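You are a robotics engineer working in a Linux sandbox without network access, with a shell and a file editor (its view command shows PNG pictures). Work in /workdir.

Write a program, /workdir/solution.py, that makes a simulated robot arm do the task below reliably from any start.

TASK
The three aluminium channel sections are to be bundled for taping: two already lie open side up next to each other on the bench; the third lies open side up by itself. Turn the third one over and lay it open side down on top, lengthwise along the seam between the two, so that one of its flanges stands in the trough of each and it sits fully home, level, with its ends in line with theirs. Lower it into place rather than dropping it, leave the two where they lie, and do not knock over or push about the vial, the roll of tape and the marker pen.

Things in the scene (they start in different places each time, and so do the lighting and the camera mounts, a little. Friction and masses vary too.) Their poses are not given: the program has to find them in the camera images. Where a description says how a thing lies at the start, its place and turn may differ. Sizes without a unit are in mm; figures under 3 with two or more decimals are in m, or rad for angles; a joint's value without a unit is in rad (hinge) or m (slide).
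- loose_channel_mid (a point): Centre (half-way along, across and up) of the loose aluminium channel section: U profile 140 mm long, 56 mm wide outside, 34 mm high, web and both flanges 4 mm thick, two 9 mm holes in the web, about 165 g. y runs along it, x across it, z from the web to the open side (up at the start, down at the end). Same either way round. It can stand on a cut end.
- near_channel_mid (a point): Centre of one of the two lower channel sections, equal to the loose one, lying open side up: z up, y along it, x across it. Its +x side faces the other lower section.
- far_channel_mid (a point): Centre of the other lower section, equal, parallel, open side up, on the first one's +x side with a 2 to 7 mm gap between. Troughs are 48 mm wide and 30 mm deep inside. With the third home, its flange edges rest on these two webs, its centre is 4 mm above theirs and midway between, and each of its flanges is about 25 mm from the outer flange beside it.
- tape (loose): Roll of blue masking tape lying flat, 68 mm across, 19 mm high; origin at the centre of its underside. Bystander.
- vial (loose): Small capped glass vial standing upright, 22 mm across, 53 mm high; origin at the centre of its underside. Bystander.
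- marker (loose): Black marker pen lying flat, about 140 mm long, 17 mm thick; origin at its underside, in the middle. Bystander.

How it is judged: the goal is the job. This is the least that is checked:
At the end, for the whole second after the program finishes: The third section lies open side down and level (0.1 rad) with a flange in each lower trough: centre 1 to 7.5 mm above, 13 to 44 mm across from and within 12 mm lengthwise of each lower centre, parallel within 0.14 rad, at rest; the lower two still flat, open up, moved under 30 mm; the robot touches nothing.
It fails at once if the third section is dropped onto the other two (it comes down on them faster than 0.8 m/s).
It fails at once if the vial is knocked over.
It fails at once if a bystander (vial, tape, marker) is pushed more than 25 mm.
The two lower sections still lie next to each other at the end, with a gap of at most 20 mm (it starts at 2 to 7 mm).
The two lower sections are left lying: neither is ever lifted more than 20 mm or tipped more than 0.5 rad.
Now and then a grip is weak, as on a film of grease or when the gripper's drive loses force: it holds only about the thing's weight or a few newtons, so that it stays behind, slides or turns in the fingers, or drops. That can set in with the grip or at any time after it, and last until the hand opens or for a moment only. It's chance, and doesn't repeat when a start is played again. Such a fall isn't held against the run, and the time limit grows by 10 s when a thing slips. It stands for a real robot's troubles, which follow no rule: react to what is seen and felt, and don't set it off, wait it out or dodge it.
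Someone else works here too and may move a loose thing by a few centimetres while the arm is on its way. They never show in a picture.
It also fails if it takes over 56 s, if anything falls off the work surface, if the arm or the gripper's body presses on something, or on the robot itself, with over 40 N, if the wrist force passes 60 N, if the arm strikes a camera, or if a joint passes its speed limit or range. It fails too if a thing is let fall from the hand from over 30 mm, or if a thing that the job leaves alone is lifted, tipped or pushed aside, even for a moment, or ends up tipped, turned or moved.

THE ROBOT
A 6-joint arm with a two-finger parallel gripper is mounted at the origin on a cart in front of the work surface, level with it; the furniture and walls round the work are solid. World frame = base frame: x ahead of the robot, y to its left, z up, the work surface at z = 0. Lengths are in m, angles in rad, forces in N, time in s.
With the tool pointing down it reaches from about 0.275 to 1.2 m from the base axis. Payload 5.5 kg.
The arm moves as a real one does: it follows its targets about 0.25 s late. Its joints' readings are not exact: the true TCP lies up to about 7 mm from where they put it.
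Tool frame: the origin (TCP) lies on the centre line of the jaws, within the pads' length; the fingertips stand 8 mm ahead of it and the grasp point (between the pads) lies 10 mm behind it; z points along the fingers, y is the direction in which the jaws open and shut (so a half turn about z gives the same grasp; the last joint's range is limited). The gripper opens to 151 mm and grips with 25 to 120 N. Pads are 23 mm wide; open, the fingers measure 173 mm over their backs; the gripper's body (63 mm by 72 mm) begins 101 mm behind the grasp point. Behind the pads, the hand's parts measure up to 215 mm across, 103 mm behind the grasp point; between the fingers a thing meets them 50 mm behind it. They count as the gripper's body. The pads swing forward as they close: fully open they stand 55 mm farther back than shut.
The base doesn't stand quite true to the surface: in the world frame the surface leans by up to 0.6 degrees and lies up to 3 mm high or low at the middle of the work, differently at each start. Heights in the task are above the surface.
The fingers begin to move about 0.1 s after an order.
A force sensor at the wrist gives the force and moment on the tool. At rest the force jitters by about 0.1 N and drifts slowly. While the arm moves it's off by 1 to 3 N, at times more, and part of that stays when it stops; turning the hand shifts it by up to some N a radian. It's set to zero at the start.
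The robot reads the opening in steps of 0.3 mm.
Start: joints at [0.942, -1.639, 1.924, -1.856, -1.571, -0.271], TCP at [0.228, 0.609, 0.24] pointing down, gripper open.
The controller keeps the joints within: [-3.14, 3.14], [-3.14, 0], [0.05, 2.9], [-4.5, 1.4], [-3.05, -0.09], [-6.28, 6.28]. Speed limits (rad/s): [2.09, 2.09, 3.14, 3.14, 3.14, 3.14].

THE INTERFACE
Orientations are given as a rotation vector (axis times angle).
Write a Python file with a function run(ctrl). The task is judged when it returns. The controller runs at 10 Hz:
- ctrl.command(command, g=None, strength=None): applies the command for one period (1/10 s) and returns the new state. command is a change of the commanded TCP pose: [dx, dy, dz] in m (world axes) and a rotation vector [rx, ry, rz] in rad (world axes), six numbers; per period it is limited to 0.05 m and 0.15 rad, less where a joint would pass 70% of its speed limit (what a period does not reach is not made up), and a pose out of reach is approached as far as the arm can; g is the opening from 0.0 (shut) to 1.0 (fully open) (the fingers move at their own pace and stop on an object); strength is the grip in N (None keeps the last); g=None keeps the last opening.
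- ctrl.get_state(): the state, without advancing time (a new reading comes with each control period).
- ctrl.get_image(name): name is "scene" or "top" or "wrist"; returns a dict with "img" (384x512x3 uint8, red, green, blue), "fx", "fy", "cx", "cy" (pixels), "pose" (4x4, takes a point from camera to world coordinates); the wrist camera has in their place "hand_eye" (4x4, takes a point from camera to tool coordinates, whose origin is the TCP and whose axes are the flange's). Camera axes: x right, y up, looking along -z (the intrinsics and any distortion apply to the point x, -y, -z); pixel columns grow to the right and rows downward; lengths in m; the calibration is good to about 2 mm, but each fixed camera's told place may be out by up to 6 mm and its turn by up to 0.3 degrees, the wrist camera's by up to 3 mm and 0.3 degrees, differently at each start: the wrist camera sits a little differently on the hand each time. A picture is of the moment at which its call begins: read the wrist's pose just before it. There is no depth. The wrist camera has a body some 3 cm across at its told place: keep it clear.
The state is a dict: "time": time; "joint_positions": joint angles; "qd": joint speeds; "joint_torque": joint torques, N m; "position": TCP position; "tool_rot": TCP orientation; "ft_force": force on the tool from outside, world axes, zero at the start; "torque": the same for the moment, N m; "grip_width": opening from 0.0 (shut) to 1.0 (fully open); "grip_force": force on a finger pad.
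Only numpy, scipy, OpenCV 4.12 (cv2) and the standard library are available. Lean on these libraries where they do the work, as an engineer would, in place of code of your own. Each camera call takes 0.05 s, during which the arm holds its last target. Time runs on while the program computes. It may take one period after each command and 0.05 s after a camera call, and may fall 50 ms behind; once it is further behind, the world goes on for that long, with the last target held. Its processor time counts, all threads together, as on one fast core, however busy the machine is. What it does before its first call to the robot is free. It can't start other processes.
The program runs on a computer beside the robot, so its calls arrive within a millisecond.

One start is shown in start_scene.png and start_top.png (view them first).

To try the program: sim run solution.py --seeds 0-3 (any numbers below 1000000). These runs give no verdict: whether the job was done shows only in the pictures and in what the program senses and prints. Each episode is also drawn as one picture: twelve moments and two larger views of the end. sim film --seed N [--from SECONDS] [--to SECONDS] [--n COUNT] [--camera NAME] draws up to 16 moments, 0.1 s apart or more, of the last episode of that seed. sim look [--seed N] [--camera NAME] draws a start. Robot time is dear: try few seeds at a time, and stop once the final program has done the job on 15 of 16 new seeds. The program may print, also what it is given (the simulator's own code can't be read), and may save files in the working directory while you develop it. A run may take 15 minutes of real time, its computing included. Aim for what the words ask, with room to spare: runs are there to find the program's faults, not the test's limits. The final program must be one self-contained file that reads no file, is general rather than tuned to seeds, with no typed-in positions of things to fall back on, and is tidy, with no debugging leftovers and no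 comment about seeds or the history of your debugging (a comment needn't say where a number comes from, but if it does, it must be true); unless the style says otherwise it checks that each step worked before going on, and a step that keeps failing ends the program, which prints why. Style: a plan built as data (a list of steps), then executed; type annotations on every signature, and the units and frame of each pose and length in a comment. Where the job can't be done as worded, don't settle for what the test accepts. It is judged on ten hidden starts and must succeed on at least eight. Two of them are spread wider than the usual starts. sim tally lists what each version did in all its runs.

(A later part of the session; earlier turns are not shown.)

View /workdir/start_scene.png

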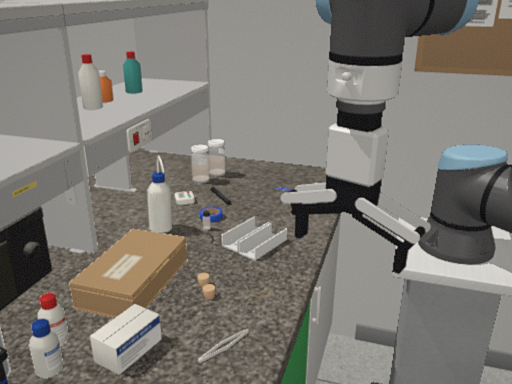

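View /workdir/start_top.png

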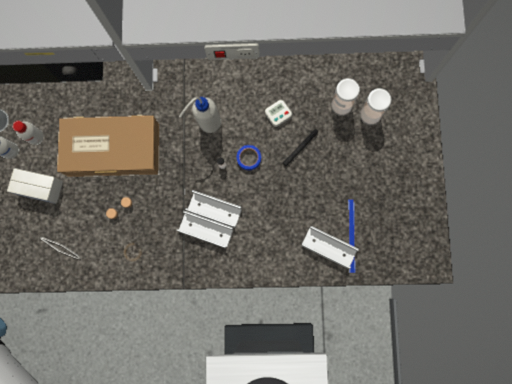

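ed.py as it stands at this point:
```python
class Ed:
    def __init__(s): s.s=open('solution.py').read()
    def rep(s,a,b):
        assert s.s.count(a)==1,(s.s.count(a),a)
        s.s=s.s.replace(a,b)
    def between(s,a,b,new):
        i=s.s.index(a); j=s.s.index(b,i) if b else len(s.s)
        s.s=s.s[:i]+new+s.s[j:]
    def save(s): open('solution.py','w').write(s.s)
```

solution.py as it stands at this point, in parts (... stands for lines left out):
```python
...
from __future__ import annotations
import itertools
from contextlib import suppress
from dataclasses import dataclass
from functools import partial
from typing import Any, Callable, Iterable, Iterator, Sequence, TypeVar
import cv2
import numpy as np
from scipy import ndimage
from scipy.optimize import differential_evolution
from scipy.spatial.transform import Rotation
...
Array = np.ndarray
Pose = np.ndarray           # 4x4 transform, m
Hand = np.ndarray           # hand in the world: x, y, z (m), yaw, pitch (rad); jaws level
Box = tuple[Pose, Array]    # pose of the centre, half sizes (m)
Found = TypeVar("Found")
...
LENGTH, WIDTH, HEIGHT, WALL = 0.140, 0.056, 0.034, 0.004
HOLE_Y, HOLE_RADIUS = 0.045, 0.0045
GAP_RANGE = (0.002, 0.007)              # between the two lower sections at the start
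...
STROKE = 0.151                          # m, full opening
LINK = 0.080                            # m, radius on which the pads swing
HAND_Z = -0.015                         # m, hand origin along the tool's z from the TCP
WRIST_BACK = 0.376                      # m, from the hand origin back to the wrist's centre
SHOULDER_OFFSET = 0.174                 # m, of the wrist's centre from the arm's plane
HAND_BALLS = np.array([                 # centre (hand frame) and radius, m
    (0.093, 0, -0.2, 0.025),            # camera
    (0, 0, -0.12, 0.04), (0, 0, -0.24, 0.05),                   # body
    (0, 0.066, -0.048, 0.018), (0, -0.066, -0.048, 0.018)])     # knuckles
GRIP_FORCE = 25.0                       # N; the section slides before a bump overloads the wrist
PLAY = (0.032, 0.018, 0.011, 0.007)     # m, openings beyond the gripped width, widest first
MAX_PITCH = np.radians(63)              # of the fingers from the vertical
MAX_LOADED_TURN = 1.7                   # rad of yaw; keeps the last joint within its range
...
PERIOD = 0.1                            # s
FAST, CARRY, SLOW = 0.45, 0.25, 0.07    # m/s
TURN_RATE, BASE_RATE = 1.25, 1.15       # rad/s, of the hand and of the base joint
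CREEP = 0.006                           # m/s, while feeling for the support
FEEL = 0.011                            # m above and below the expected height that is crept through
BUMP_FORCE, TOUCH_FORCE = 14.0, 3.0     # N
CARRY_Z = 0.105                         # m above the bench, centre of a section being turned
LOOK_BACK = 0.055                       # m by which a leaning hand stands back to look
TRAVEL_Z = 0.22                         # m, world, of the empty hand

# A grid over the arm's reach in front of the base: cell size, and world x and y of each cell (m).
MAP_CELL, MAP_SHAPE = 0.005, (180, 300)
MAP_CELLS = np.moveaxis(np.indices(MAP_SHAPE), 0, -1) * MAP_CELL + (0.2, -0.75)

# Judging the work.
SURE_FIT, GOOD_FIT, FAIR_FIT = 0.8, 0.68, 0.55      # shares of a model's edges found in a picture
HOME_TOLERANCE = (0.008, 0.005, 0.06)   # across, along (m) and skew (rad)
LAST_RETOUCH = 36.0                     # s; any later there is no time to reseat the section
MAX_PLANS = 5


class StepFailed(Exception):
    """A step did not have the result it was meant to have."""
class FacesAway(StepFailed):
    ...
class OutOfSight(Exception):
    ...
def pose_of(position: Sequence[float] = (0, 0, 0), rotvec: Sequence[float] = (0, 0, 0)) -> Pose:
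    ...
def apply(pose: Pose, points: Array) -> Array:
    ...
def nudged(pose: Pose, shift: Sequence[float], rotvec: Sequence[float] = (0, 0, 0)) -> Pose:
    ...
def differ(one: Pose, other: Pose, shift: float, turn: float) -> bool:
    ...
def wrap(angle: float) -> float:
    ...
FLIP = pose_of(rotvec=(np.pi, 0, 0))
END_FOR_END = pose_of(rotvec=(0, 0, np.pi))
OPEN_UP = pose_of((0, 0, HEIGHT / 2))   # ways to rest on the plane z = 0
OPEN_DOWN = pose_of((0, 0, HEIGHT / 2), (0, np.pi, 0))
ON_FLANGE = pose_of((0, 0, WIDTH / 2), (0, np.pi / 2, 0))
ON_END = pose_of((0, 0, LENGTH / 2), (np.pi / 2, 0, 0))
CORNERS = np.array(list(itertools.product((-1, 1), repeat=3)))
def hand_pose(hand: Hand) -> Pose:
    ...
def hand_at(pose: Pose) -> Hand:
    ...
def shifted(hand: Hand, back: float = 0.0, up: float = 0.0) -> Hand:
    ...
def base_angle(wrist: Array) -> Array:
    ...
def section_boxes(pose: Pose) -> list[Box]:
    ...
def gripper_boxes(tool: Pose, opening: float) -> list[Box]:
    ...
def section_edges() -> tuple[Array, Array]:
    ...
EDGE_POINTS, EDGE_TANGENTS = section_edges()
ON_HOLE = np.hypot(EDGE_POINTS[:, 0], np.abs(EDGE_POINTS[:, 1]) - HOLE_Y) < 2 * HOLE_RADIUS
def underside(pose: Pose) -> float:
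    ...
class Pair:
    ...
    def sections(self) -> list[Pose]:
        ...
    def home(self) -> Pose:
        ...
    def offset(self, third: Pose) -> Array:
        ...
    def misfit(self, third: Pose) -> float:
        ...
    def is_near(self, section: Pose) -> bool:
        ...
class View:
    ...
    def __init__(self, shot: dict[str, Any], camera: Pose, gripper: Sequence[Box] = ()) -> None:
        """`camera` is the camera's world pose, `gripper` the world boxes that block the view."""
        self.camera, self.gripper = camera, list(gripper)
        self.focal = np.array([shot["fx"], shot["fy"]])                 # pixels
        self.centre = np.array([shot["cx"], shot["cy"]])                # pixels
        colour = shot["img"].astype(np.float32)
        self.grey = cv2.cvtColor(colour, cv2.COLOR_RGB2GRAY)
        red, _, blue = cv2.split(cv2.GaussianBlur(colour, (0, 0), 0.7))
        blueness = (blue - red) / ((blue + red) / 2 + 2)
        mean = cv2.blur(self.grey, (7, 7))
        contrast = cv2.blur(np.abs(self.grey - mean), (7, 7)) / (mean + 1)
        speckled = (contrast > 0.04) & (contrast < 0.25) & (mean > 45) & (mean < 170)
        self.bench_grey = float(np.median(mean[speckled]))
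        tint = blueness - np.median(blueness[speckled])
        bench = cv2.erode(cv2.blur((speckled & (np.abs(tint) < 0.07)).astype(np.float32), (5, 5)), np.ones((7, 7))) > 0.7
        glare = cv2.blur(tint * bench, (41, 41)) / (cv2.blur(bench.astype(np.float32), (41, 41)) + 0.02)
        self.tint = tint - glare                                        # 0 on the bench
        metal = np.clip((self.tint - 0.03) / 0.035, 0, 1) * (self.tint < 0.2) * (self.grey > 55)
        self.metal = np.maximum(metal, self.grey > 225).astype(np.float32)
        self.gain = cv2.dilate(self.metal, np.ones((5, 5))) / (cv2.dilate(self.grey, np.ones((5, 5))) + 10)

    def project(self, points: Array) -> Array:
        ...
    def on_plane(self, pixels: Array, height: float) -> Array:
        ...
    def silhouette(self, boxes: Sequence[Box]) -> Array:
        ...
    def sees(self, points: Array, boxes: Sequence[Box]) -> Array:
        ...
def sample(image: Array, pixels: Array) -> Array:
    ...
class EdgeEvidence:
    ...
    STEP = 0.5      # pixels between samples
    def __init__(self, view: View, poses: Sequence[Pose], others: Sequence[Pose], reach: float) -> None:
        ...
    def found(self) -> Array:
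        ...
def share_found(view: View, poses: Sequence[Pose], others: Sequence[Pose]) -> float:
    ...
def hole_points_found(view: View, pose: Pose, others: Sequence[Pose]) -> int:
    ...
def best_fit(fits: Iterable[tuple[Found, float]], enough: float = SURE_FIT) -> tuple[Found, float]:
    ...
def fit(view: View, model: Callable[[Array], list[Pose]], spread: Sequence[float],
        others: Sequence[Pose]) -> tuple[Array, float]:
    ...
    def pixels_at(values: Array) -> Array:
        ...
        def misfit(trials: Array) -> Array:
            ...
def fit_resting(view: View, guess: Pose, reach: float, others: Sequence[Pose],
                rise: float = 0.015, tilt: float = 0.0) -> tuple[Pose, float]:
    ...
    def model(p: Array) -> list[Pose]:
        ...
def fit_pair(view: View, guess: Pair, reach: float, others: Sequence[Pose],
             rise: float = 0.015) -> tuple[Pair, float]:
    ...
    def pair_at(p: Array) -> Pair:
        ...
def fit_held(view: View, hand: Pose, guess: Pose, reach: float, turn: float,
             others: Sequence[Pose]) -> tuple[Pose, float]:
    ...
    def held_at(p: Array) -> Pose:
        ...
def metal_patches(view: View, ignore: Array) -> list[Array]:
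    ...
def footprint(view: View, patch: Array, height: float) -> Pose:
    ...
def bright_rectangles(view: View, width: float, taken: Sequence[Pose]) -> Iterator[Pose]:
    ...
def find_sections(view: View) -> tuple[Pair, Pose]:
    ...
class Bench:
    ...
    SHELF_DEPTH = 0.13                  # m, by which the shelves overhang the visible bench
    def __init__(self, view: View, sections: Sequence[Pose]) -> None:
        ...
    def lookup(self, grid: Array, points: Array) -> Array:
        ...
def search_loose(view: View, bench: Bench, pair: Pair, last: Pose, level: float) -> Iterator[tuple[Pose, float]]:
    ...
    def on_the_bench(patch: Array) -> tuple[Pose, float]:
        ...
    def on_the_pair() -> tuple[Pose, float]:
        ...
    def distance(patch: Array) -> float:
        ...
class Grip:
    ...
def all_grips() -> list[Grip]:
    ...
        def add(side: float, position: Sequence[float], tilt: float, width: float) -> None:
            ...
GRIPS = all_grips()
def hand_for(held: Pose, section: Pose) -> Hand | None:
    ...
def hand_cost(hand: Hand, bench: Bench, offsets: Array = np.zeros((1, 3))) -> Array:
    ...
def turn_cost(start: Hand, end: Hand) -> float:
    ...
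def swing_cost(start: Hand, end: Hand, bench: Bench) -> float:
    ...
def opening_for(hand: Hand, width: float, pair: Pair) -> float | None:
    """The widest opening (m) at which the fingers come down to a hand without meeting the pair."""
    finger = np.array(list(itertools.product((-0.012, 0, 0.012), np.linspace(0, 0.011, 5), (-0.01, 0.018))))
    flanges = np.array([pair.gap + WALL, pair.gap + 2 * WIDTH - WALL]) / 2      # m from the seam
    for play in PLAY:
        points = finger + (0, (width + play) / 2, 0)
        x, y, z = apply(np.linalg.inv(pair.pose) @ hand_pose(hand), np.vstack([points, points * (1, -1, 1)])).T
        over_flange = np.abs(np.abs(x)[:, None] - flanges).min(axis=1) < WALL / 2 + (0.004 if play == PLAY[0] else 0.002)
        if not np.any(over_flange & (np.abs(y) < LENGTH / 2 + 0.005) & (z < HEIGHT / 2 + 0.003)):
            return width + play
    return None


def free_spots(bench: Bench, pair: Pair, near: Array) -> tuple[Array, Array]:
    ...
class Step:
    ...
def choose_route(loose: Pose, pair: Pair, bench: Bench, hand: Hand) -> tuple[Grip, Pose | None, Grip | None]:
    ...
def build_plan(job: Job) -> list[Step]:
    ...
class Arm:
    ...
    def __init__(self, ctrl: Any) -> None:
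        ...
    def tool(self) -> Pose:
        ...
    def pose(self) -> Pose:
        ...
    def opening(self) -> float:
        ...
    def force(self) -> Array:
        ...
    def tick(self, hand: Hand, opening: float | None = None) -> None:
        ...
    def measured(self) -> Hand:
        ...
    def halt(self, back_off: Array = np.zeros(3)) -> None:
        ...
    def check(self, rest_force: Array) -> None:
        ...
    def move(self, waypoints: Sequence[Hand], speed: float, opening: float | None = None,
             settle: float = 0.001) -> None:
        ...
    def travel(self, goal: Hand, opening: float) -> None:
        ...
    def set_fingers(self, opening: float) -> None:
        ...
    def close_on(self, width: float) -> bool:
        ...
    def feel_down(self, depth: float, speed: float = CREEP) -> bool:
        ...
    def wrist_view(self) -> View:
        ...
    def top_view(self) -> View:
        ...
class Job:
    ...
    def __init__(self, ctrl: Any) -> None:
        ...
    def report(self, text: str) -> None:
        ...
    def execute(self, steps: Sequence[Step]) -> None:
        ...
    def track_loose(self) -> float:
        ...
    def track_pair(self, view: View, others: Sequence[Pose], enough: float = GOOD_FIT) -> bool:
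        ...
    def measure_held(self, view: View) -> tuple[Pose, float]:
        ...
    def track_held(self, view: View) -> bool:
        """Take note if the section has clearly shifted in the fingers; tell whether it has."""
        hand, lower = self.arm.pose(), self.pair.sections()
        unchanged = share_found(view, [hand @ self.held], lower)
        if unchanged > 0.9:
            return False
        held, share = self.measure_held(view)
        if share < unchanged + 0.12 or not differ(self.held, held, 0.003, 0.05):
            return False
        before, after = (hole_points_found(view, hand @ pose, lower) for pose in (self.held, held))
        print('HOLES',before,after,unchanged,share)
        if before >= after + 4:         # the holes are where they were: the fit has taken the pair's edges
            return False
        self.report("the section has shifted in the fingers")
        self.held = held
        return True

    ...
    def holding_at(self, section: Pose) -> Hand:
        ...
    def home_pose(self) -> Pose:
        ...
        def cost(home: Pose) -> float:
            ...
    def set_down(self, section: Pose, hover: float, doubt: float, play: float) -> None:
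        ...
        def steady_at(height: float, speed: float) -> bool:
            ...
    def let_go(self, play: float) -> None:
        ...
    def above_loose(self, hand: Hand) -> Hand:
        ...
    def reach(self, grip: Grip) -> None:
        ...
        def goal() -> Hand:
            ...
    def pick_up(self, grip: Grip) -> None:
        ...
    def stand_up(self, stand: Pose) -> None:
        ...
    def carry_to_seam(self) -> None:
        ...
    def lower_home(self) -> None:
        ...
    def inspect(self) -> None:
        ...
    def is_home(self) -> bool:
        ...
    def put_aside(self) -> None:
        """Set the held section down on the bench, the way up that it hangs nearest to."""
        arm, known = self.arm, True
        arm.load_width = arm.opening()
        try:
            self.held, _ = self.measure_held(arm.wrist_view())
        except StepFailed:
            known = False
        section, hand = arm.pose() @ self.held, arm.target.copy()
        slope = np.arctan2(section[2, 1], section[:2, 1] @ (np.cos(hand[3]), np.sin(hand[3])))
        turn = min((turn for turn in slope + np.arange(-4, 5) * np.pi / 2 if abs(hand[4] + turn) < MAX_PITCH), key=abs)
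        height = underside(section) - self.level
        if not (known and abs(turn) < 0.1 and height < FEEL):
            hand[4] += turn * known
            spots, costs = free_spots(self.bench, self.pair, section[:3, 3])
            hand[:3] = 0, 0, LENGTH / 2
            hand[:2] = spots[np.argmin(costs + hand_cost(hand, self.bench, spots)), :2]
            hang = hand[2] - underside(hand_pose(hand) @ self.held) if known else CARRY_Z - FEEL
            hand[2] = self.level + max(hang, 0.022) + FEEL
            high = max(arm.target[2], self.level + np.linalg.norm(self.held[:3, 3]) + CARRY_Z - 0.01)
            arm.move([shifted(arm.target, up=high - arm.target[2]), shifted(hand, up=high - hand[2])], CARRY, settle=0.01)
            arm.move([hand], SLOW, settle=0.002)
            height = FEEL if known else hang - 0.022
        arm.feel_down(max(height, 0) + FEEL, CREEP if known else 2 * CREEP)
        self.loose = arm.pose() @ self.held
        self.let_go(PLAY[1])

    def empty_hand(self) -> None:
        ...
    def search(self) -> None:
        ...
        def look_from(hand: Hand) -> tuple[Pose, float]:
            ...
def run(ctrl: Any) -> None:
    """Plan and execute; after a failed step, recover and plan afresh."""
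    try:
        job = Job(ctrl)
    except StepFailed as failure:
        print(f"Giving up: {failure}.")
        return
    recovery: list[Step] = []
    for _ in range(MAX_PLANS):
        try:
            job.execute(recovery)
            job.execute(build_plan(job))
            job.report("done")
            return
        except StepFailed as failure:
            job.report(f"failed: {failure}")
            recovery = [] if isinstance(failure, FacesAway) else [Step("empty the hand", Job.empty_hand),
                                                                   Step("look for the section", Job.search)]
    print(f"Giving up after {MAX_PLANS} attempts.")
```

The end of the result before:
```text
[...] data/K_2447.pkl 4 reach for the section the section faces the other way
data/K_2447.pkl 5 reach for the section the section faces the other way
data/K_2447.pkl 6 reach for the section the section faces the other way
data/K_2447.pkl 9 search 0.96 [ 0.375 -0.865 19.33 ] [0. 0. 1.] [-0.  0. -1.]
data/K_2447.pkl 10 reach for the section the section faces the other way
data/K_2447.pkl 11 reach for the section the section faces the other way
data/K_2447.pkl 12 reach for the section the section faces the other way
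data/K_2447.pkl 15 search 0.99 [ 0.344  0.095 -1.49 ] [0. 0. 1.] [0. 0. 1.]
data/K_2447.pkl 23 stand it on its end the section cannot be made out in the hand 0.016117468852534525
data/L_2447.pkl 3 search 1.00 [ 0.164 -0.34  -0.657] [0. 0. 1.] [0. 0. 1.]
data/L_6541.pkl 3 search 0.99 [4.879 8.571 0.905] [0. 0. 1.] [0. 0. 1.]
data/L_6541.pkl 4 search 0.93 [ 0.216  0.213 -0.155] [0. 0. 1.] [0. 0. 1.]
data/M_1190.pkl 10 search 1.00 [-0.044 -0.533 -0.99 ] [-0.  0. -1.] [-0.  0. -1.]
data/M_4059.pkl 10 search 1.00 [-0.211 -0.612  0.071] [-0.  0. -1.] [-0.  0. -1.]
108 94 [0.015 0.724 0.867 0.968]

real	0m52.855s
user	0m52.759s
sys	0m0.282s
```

```bash
cd /workdir && python3 - <<'P'
from ed import Ed
e=Ed()
e.rep("        print('HOLES',before,after,unchanged,share)\n","")
e.rep('''            job.report("done")
''','''            job.report("done" if job.pair.misfit(job.loose) <= 1 else "seated, but with no time left to line it up better")
''')
e.rep('''SURE_FIT, GOOD_FIT, FAIR_FIT = 0.8, 0.68, 0.55      # shares of a model's edges found in a picture
HOME''','''SURE_FIT, GOOD_FIT = 0.8, 0.68          # shares of a model's edges found in a picture
FAIR_FIT = 0.55                         # the least share that counts as having seen it
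HOME''')
e.rep('''            job.report("done" if job.pair.misfit(job.loose) <= 1 else "seated, but with no time left to line it up better")
''','''            exact = job.pair.misfit(job.loose) <= 1
            job.report("done" if exact else "seated, but there is no time left to line it up better")
''')
e.save()
P
python3 - <<'P'
import ast,re,collections
src=open('/workdir/solution.py').read(); t=ast.parse(src)
names=collections.Counter(re.findall(r'[A-Za-z_]\w*',src))
for n in ast.walk(t):
    if isinstance(n,ast.FunctionDef):
        if n.returns is None: print('no return ann',n.name)
        for a in n.args.args:
            if a.annotation is None and a.arg!='self': print('no ann',n.name,a.arg)
            if a.arg!='self' and not any(isinstance(x,ast.Name) and x.id==a.arg for x in ast.walk(n)): print('unused arg',n.name,a.arg)
        if names[n.name]<2: print('unused fn',n.name)
    if isinstance(n,ast.Name) and isinstance(n.ctx,ast.Store) and names[n.id]<2: print('unused',n.id)
    if isinstance(n,ast.Attribute) and isinstance(n.ctx,ast.Store) and names[n.attr]<2: print('unused attr',n.attr)
    if isinstance(n,(ast.Import,ast.ImportFrom)):
        for a in n.names:
            if names[a.asname or a.name]<2: print('unused import',a.name)
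for i,l in enumerate(src.split('\n'),1):
    if len(l)>120: print(i,len(l),l.strip()[:70])
print([l for l in src.split('\n') if re.search('seed|debug|print|open\(',l)])
P
```

```text
unused import annotations
unused fn run
257 121 bench = cv2.erode(cv2.blur((speckled & (np.abs(tint) < 0.07)).astype(n
641 121 over_flange = np.abs(np.abs(x)[:, None] - flanges).min(axis=1) < WALL 
1114 122 arm.move([shifted(arm.target, up=high - arm.target[2]), shifted(hand, 
['        best = differential_evolution(misfit, [(-1, 1)] * len(spread), x0=np.zeros(len(spread)), seed=index,', 'def footprint(view: View, patch: Array, height: float) -> Pose:', '        guesses = [pose_of((0, 0, level)) @ footprint(view, patch, level + rest[2, 3])', '        print(f"{self.arm.state[\'time\']:5.1f} s  {text}")', '        print(f"Giving up: {failure}.")', '    print(f"Giving up after {MAX_PLANS} attempts.")']
<stdin>:18: SyntaxWarning: invalid escape sequence '\('
```

```bash
cd /workdir && python3 - <<'P'
from ed import Ed
e=Ed()
e.rep('''        bench = cv2.erode(cv2.blur((speckled & (np.abs(tint) < 0.07)).astype(np.float32), (5, 5)), np.ones((7, 7))) > 0.7
''','''        benchlike = (speckled & (np.abs(tint) < 0.07)).astype(np.float32)
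        bench = cv2.erode(cv2.blur(benchlike, (5, 5)), np.ones((7, 7))) > 0.7
''')
e.rep('''        over_flange = np.abs(np.abs(x)[:, None] - flanges).min(axis=1) < WALL / 2 + (0.004 if play == PLAY[0] else 0.002)
''','''        margin = 0.004 if play == PLAY[0] else 0.002
        over_flange = np.abs(np.abs(x)[:, None] - flanges).min(axis=1) < WALL / 2 + margin
''')
e.rep('''            arm.move([shifted(arm.target, up=high - arm.target[2]), shifted(hand, up=high - hand[2])], CARRY, settle=0.01)
''','''            arm.move([shifted(end, up=high - end[2]) for end in (arm.target, hand)], CARRY, settle=0.01)
''')
e.save()
P
md5sum solution.py; sim run solution.py --seeds 200-203
```

```text
b294d92b92bed59174e99a9853e5467c  solution.py
seed 200: ran (31.34 s, 0.44 s of it while the program computed)
  peaks (forces smoothed over 0.04 s; joint_speed as a share of its limit): {'wrist_N': 19.83, 'joint_speed': 0.51}
  printed:
      0.0 s  reach for the section
      4.5 s  grip and lift it
      6.4 s  stand it on its end
     12.2 s  touched down +0.5 mm from the expected height
     13.4 s  reach for it from the web's side
     18.2 s  grip and lift it again
     19.9 s  bring it over the seam, open side down
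     23.7 s  lower it home
     28.2 s  touched down -0.2 mm from the expected height
     29.0 s  inspect the bundle
     29.9 s  off home by +1.3 mm across, -0.7 mm along and +0.013 rad; the gap is 3.7 mm
     29.9 s  done
seed 201: ran (33.72 s, 0.42 s of it while the program computed)
  peaks (forces smoothed over 0.04 s; joint_speed as a share of its limit): {'wrist_N': 26.07, 'joint_speed': 0.5}
  printed:
      0.0 s  reach for the section
      5.0 s  grip and lift it
      6.9 s  stand it on its end
     13.1 s  touched down -2.3 mm from the expected height
     14.3 s  reach for it from the web's side
     19.3 s  grip and lift it again
     22.5 s  bring it over the seam, open side down
     26.3 s  lower it home
     30.6 s  touched down +1.1 mm from the expected height
     31.4 s  inspect the bundle
     32.3 s  off home by +0.7 mm across, -0.2 mm along and +0.020 rad; the gap is 6.6 mm
     32.3 s  done
seed 202: ran (33.42 s, 0.32 s of it while the program computed)
  peaks (forces smoothed over 0.04 s; joint_speed as a share of its limit): {'wrist_N': 11.35, 'joint_speed': 0.47}
  printed:
      0.0 s  reach for the section
      5.9 s  grip and lift it
      7.8 s  stand it on its end
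     14.2 s  touched down -3.1 mm from the expected height
     15.4 s  reach for it from the web's side
     20.1 s  grip and lift it again
     21.8 s  bring it over the seam, open side down
     25.8 s  lower it home
     30.3 s  touched down -0.0 mm from the expected height
     31.1 s  inspect the bundle
     32.0 s  off home by -0.5 mm across, +0.1 mm along and +0.004 rad; the gap is 6.2 mm
     32.0 s  done
seed 203: ran (33.52 s, 0.92 s of it while the program computed)
  peaks (forces smoothed over 0.04 s; joint_speed as a share of its limit): {'wrist_N': 12.38, 'joint_speed': 0.46}; upsets: ['loose_channel was moved 23 mm at 3.3 s']
  printed:
      0.0 s  reach for the section
      6.5 s  grip and lift it
      8.3 s  stand it on its end
     14.4 s  touched down -0.1 mm from the expected height
     15.6 s  reach for it from the web's side
     20.4 s  grip and lift it again
     22.1 s  the section has shifted in the fingers
     22.1 s  bring it over the seam, open side down
     25.3 s  lower it home
     30.4 s  touched down -0.8 mm from the expected height
     31.2 s  inspect the bundle
     32.1 s  off home by +0.3 mm across, -0.9 mm along and -0.002 rad; the gap is 5.9 mm
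     32.1 s  done
seed 200 drawn, picture: /workdir/pics/film_41_200.png
seed 201 drawn, picture: /workdir/pics/film_41_201.png
seed 202 drawn, picture: /workdir/pics/film_41_202.png
seed 203 drawn, picture: /workdir/pics/film_41_203.png
4 run
```

View /workdir/pics/film_41_200.png

View /workdir/pics/film_41_201.png

View /workdir/pics/film_41_202.png

View /workdir/pics/film_41_203.png

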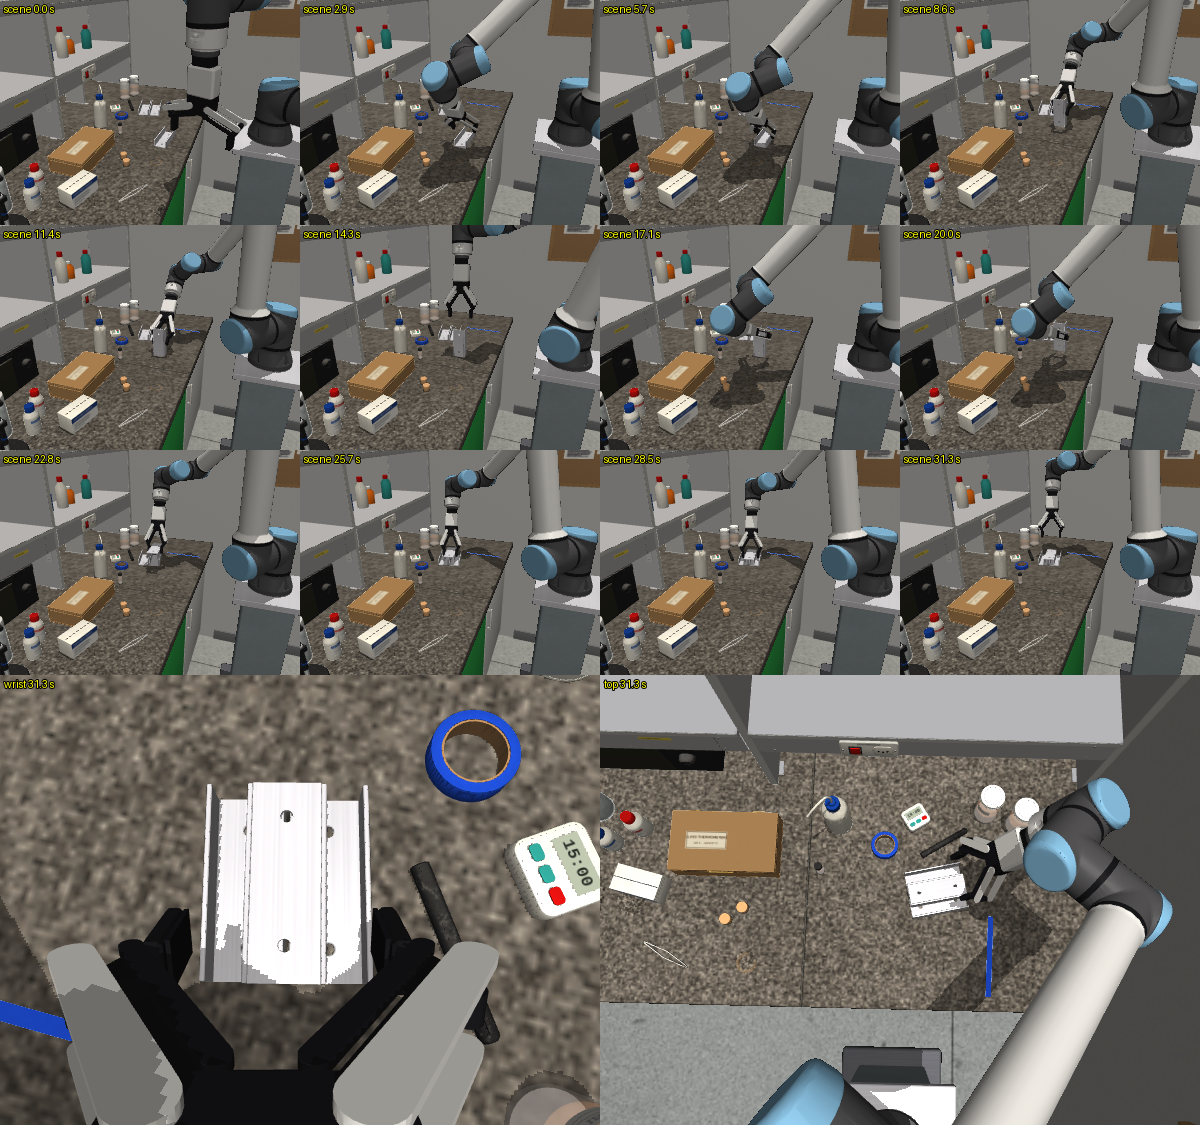

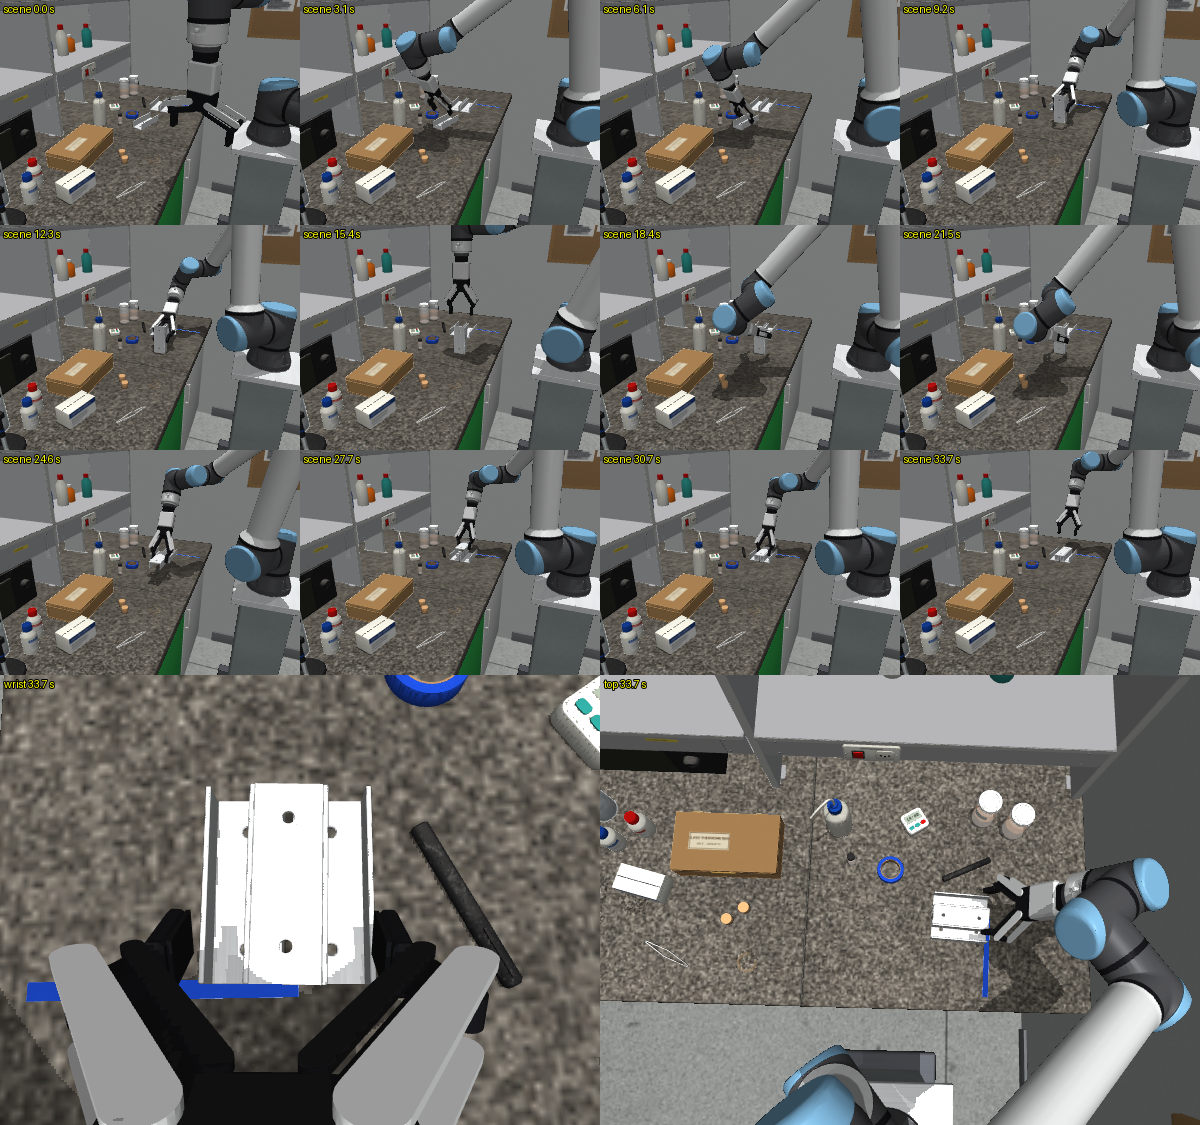

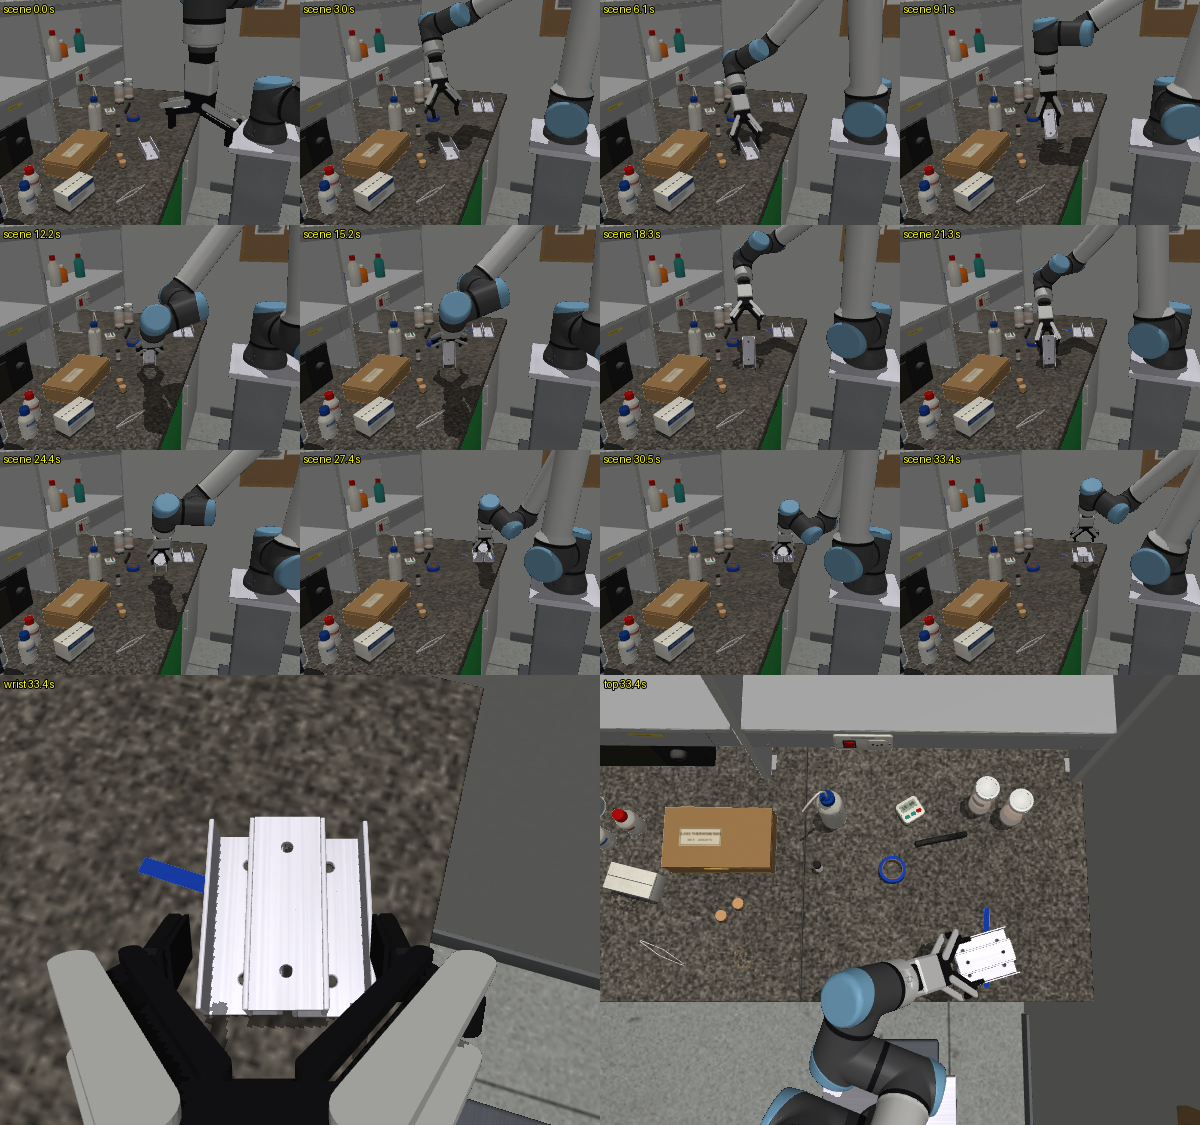

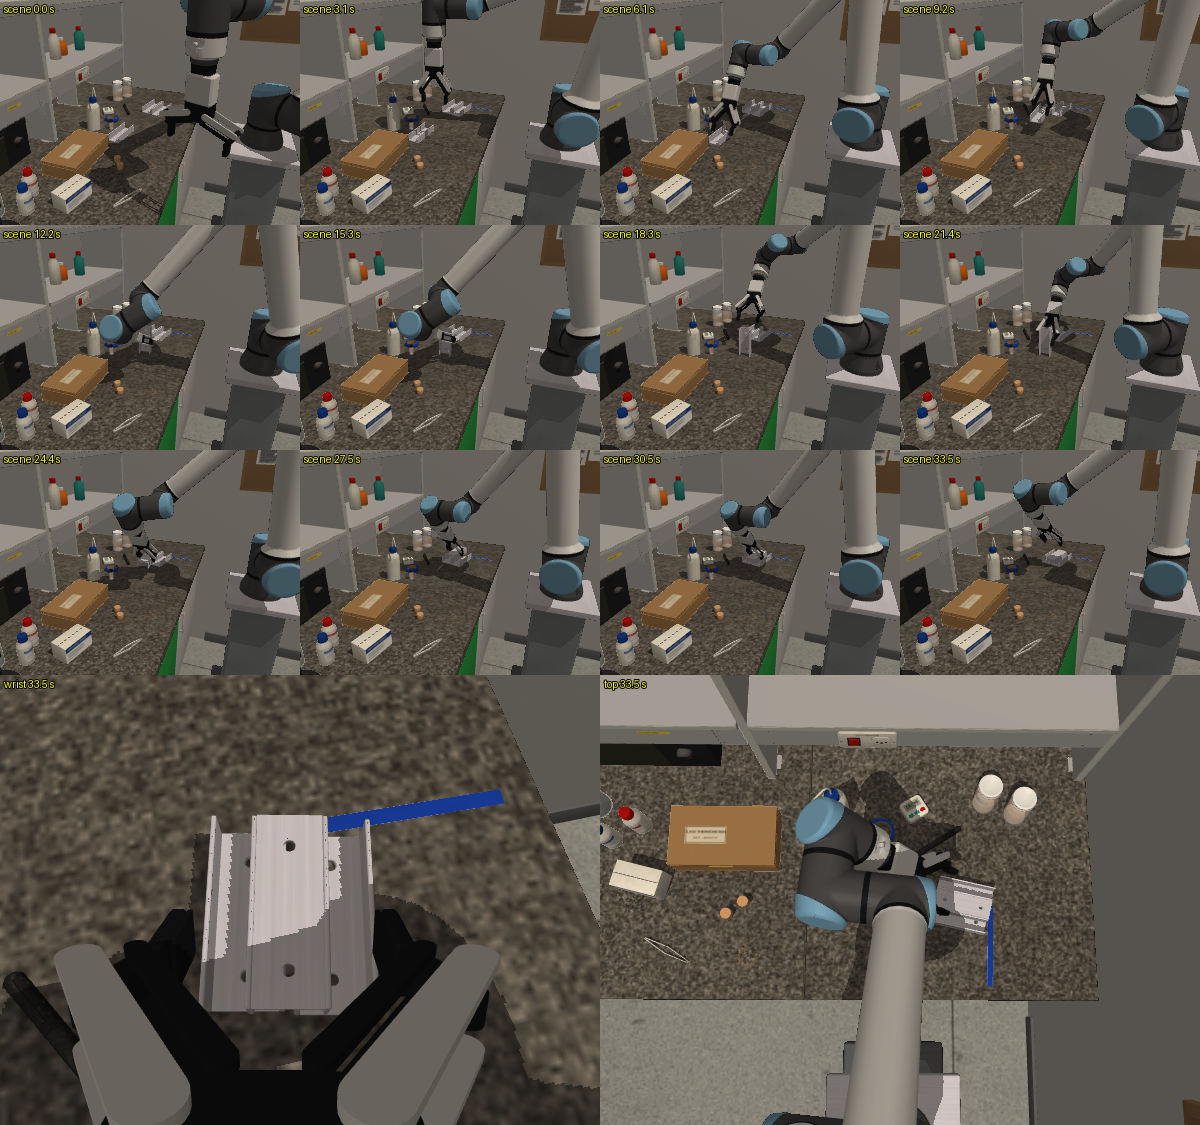

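```bash
cd /workdir && sim run solution.py --seeds 204-207
```

```text
seed 204: ran (32.92 s, 0.33 s of it while the program computed)
  peaks (forces smoothed over 0.04 s; joint_speed as a share of its limit): {'wrist_N': 10.18, 'joint_speed': 0.51}
  printed:
      0.0 s  reach for the section
      6.4 s  grip and lift it
      8.3 s  stand it on its end
     14.4 s  touched down -0.8 mm from the expected height
     15.6 s  reach for it from the web's side
     20.2 s  grip and lift it again
     21.9 s  bring it over the seam, open side down
     25.3 s  lower it home
     29.8 s  touched down -0.8 mm from the expected height
     30.6 s  inspect the bundle
     31.5 s  off home by -0.0 mm across, +1.4 mm along and -0.003 rad; the gap is 5.5 mm
     31.5 s  done
seed 205: ran (31.69 s, 0.89 s of it while the program computed)
  peaks (forces smoothed over 0.04 s; joint_speed as a share of its limit): {'wrist_N': 22.42, 'joint_speed': 0.55}; upsets: ['loose_channel was moved 21 mm at 1.6 s']
  printed:
      0.0 s  reach for the section
      4.7 s  grip and lift it
      6.6 s  stand it on its end
     12.2 s  touched down +2.1 mm from the expected height
     13.4 s  reach for it from the web's side
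     18.6 s  grip and lift it again
     20.3 s  bring it over the seam, open side down
     24.0 s  lower it home
     28.6 s  touched down -0.5 mm from the expected height
     29.4 s  inspect the bundle
     30.3 s  off home by -0.1 mm across, -1.4 mm along and +0.010 rad; the gap is 6.6 mm
     30.3 s  done
seed 206: ran (32.65 s, 0.35 s of it while the program computed)
  peaks (forces smoothed over 0.04 s; joint_speed as a share of its limit): {'wrist_N': 12.69, 'joint_speed': 0.48}; upsets: ['loose_channel was moved 22 mm at 3.0 s']
  printed:
      0.0 s  reach for the section
      6.3 s  grip and lift it
      8.2 s  stand it on its end
     13.6 s  touched down +2.3 mm from the expected height
     14.8 s  reach for it from the web's side
     19.5 s  grip and lift it again
     21.2 s  bring it over the seam, open side down
     25.3 s  lower it home
     29.5 s  touched down +0.8 mm from the expected height
     30.3 s  inspect the bundle
     31.2 s  off home by +0.4 mm across, -0.0 mm along and -0.018 rad; the gap is 6.1 mm
     31.2 s  done
seed 207: ran (32.37 s, 0.47 s of it while the program computed)
  peaks (forces smoothed over 0.04 s; joint_speed as a share of its limit): {'wrist_N': 17.22, 'joint_speed': 0.55}; upsets: ['loose_channel was moved 16 mm at 1.9 s']
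  printed:
      0.0 s  reach for the section
      6.8 s  grip and lift it
      8.8 s  stand it on its end
     13.9 s  touched down +4.2 mm from the expected height
     15.1 s  reach for it from the web's side
     19.5 s  grip and lift it again
     21.2 s  bring it over the seam, open side down
     24.7 s  lower it home
     29.2 s  touched down -0.5 mm from the expected height
     30.1 s  inspect the bundle
     30.9 s  off home by -0.7 mm across, +0.8 mm along and +0.007 rad; the gap is 6.5 mm
     30.9 s  done
seed 204 drawn, picture: /workdir/pics/film_45_204.png
seed 205 drawn, picture: /workdir/pics/film_45_205.png
seed 206 drawn, picture: /workdir/pics/film_45_206.png
seed 207 drawn, picture: /workdir/pics/film_45_207.png
4 run
```

View /workdir/pics/film_45_204.png

View /workdir/pics/film_45_205.png

View /workdir/pics/film_45_206.png

View /workdir/pics/film_45_207.png

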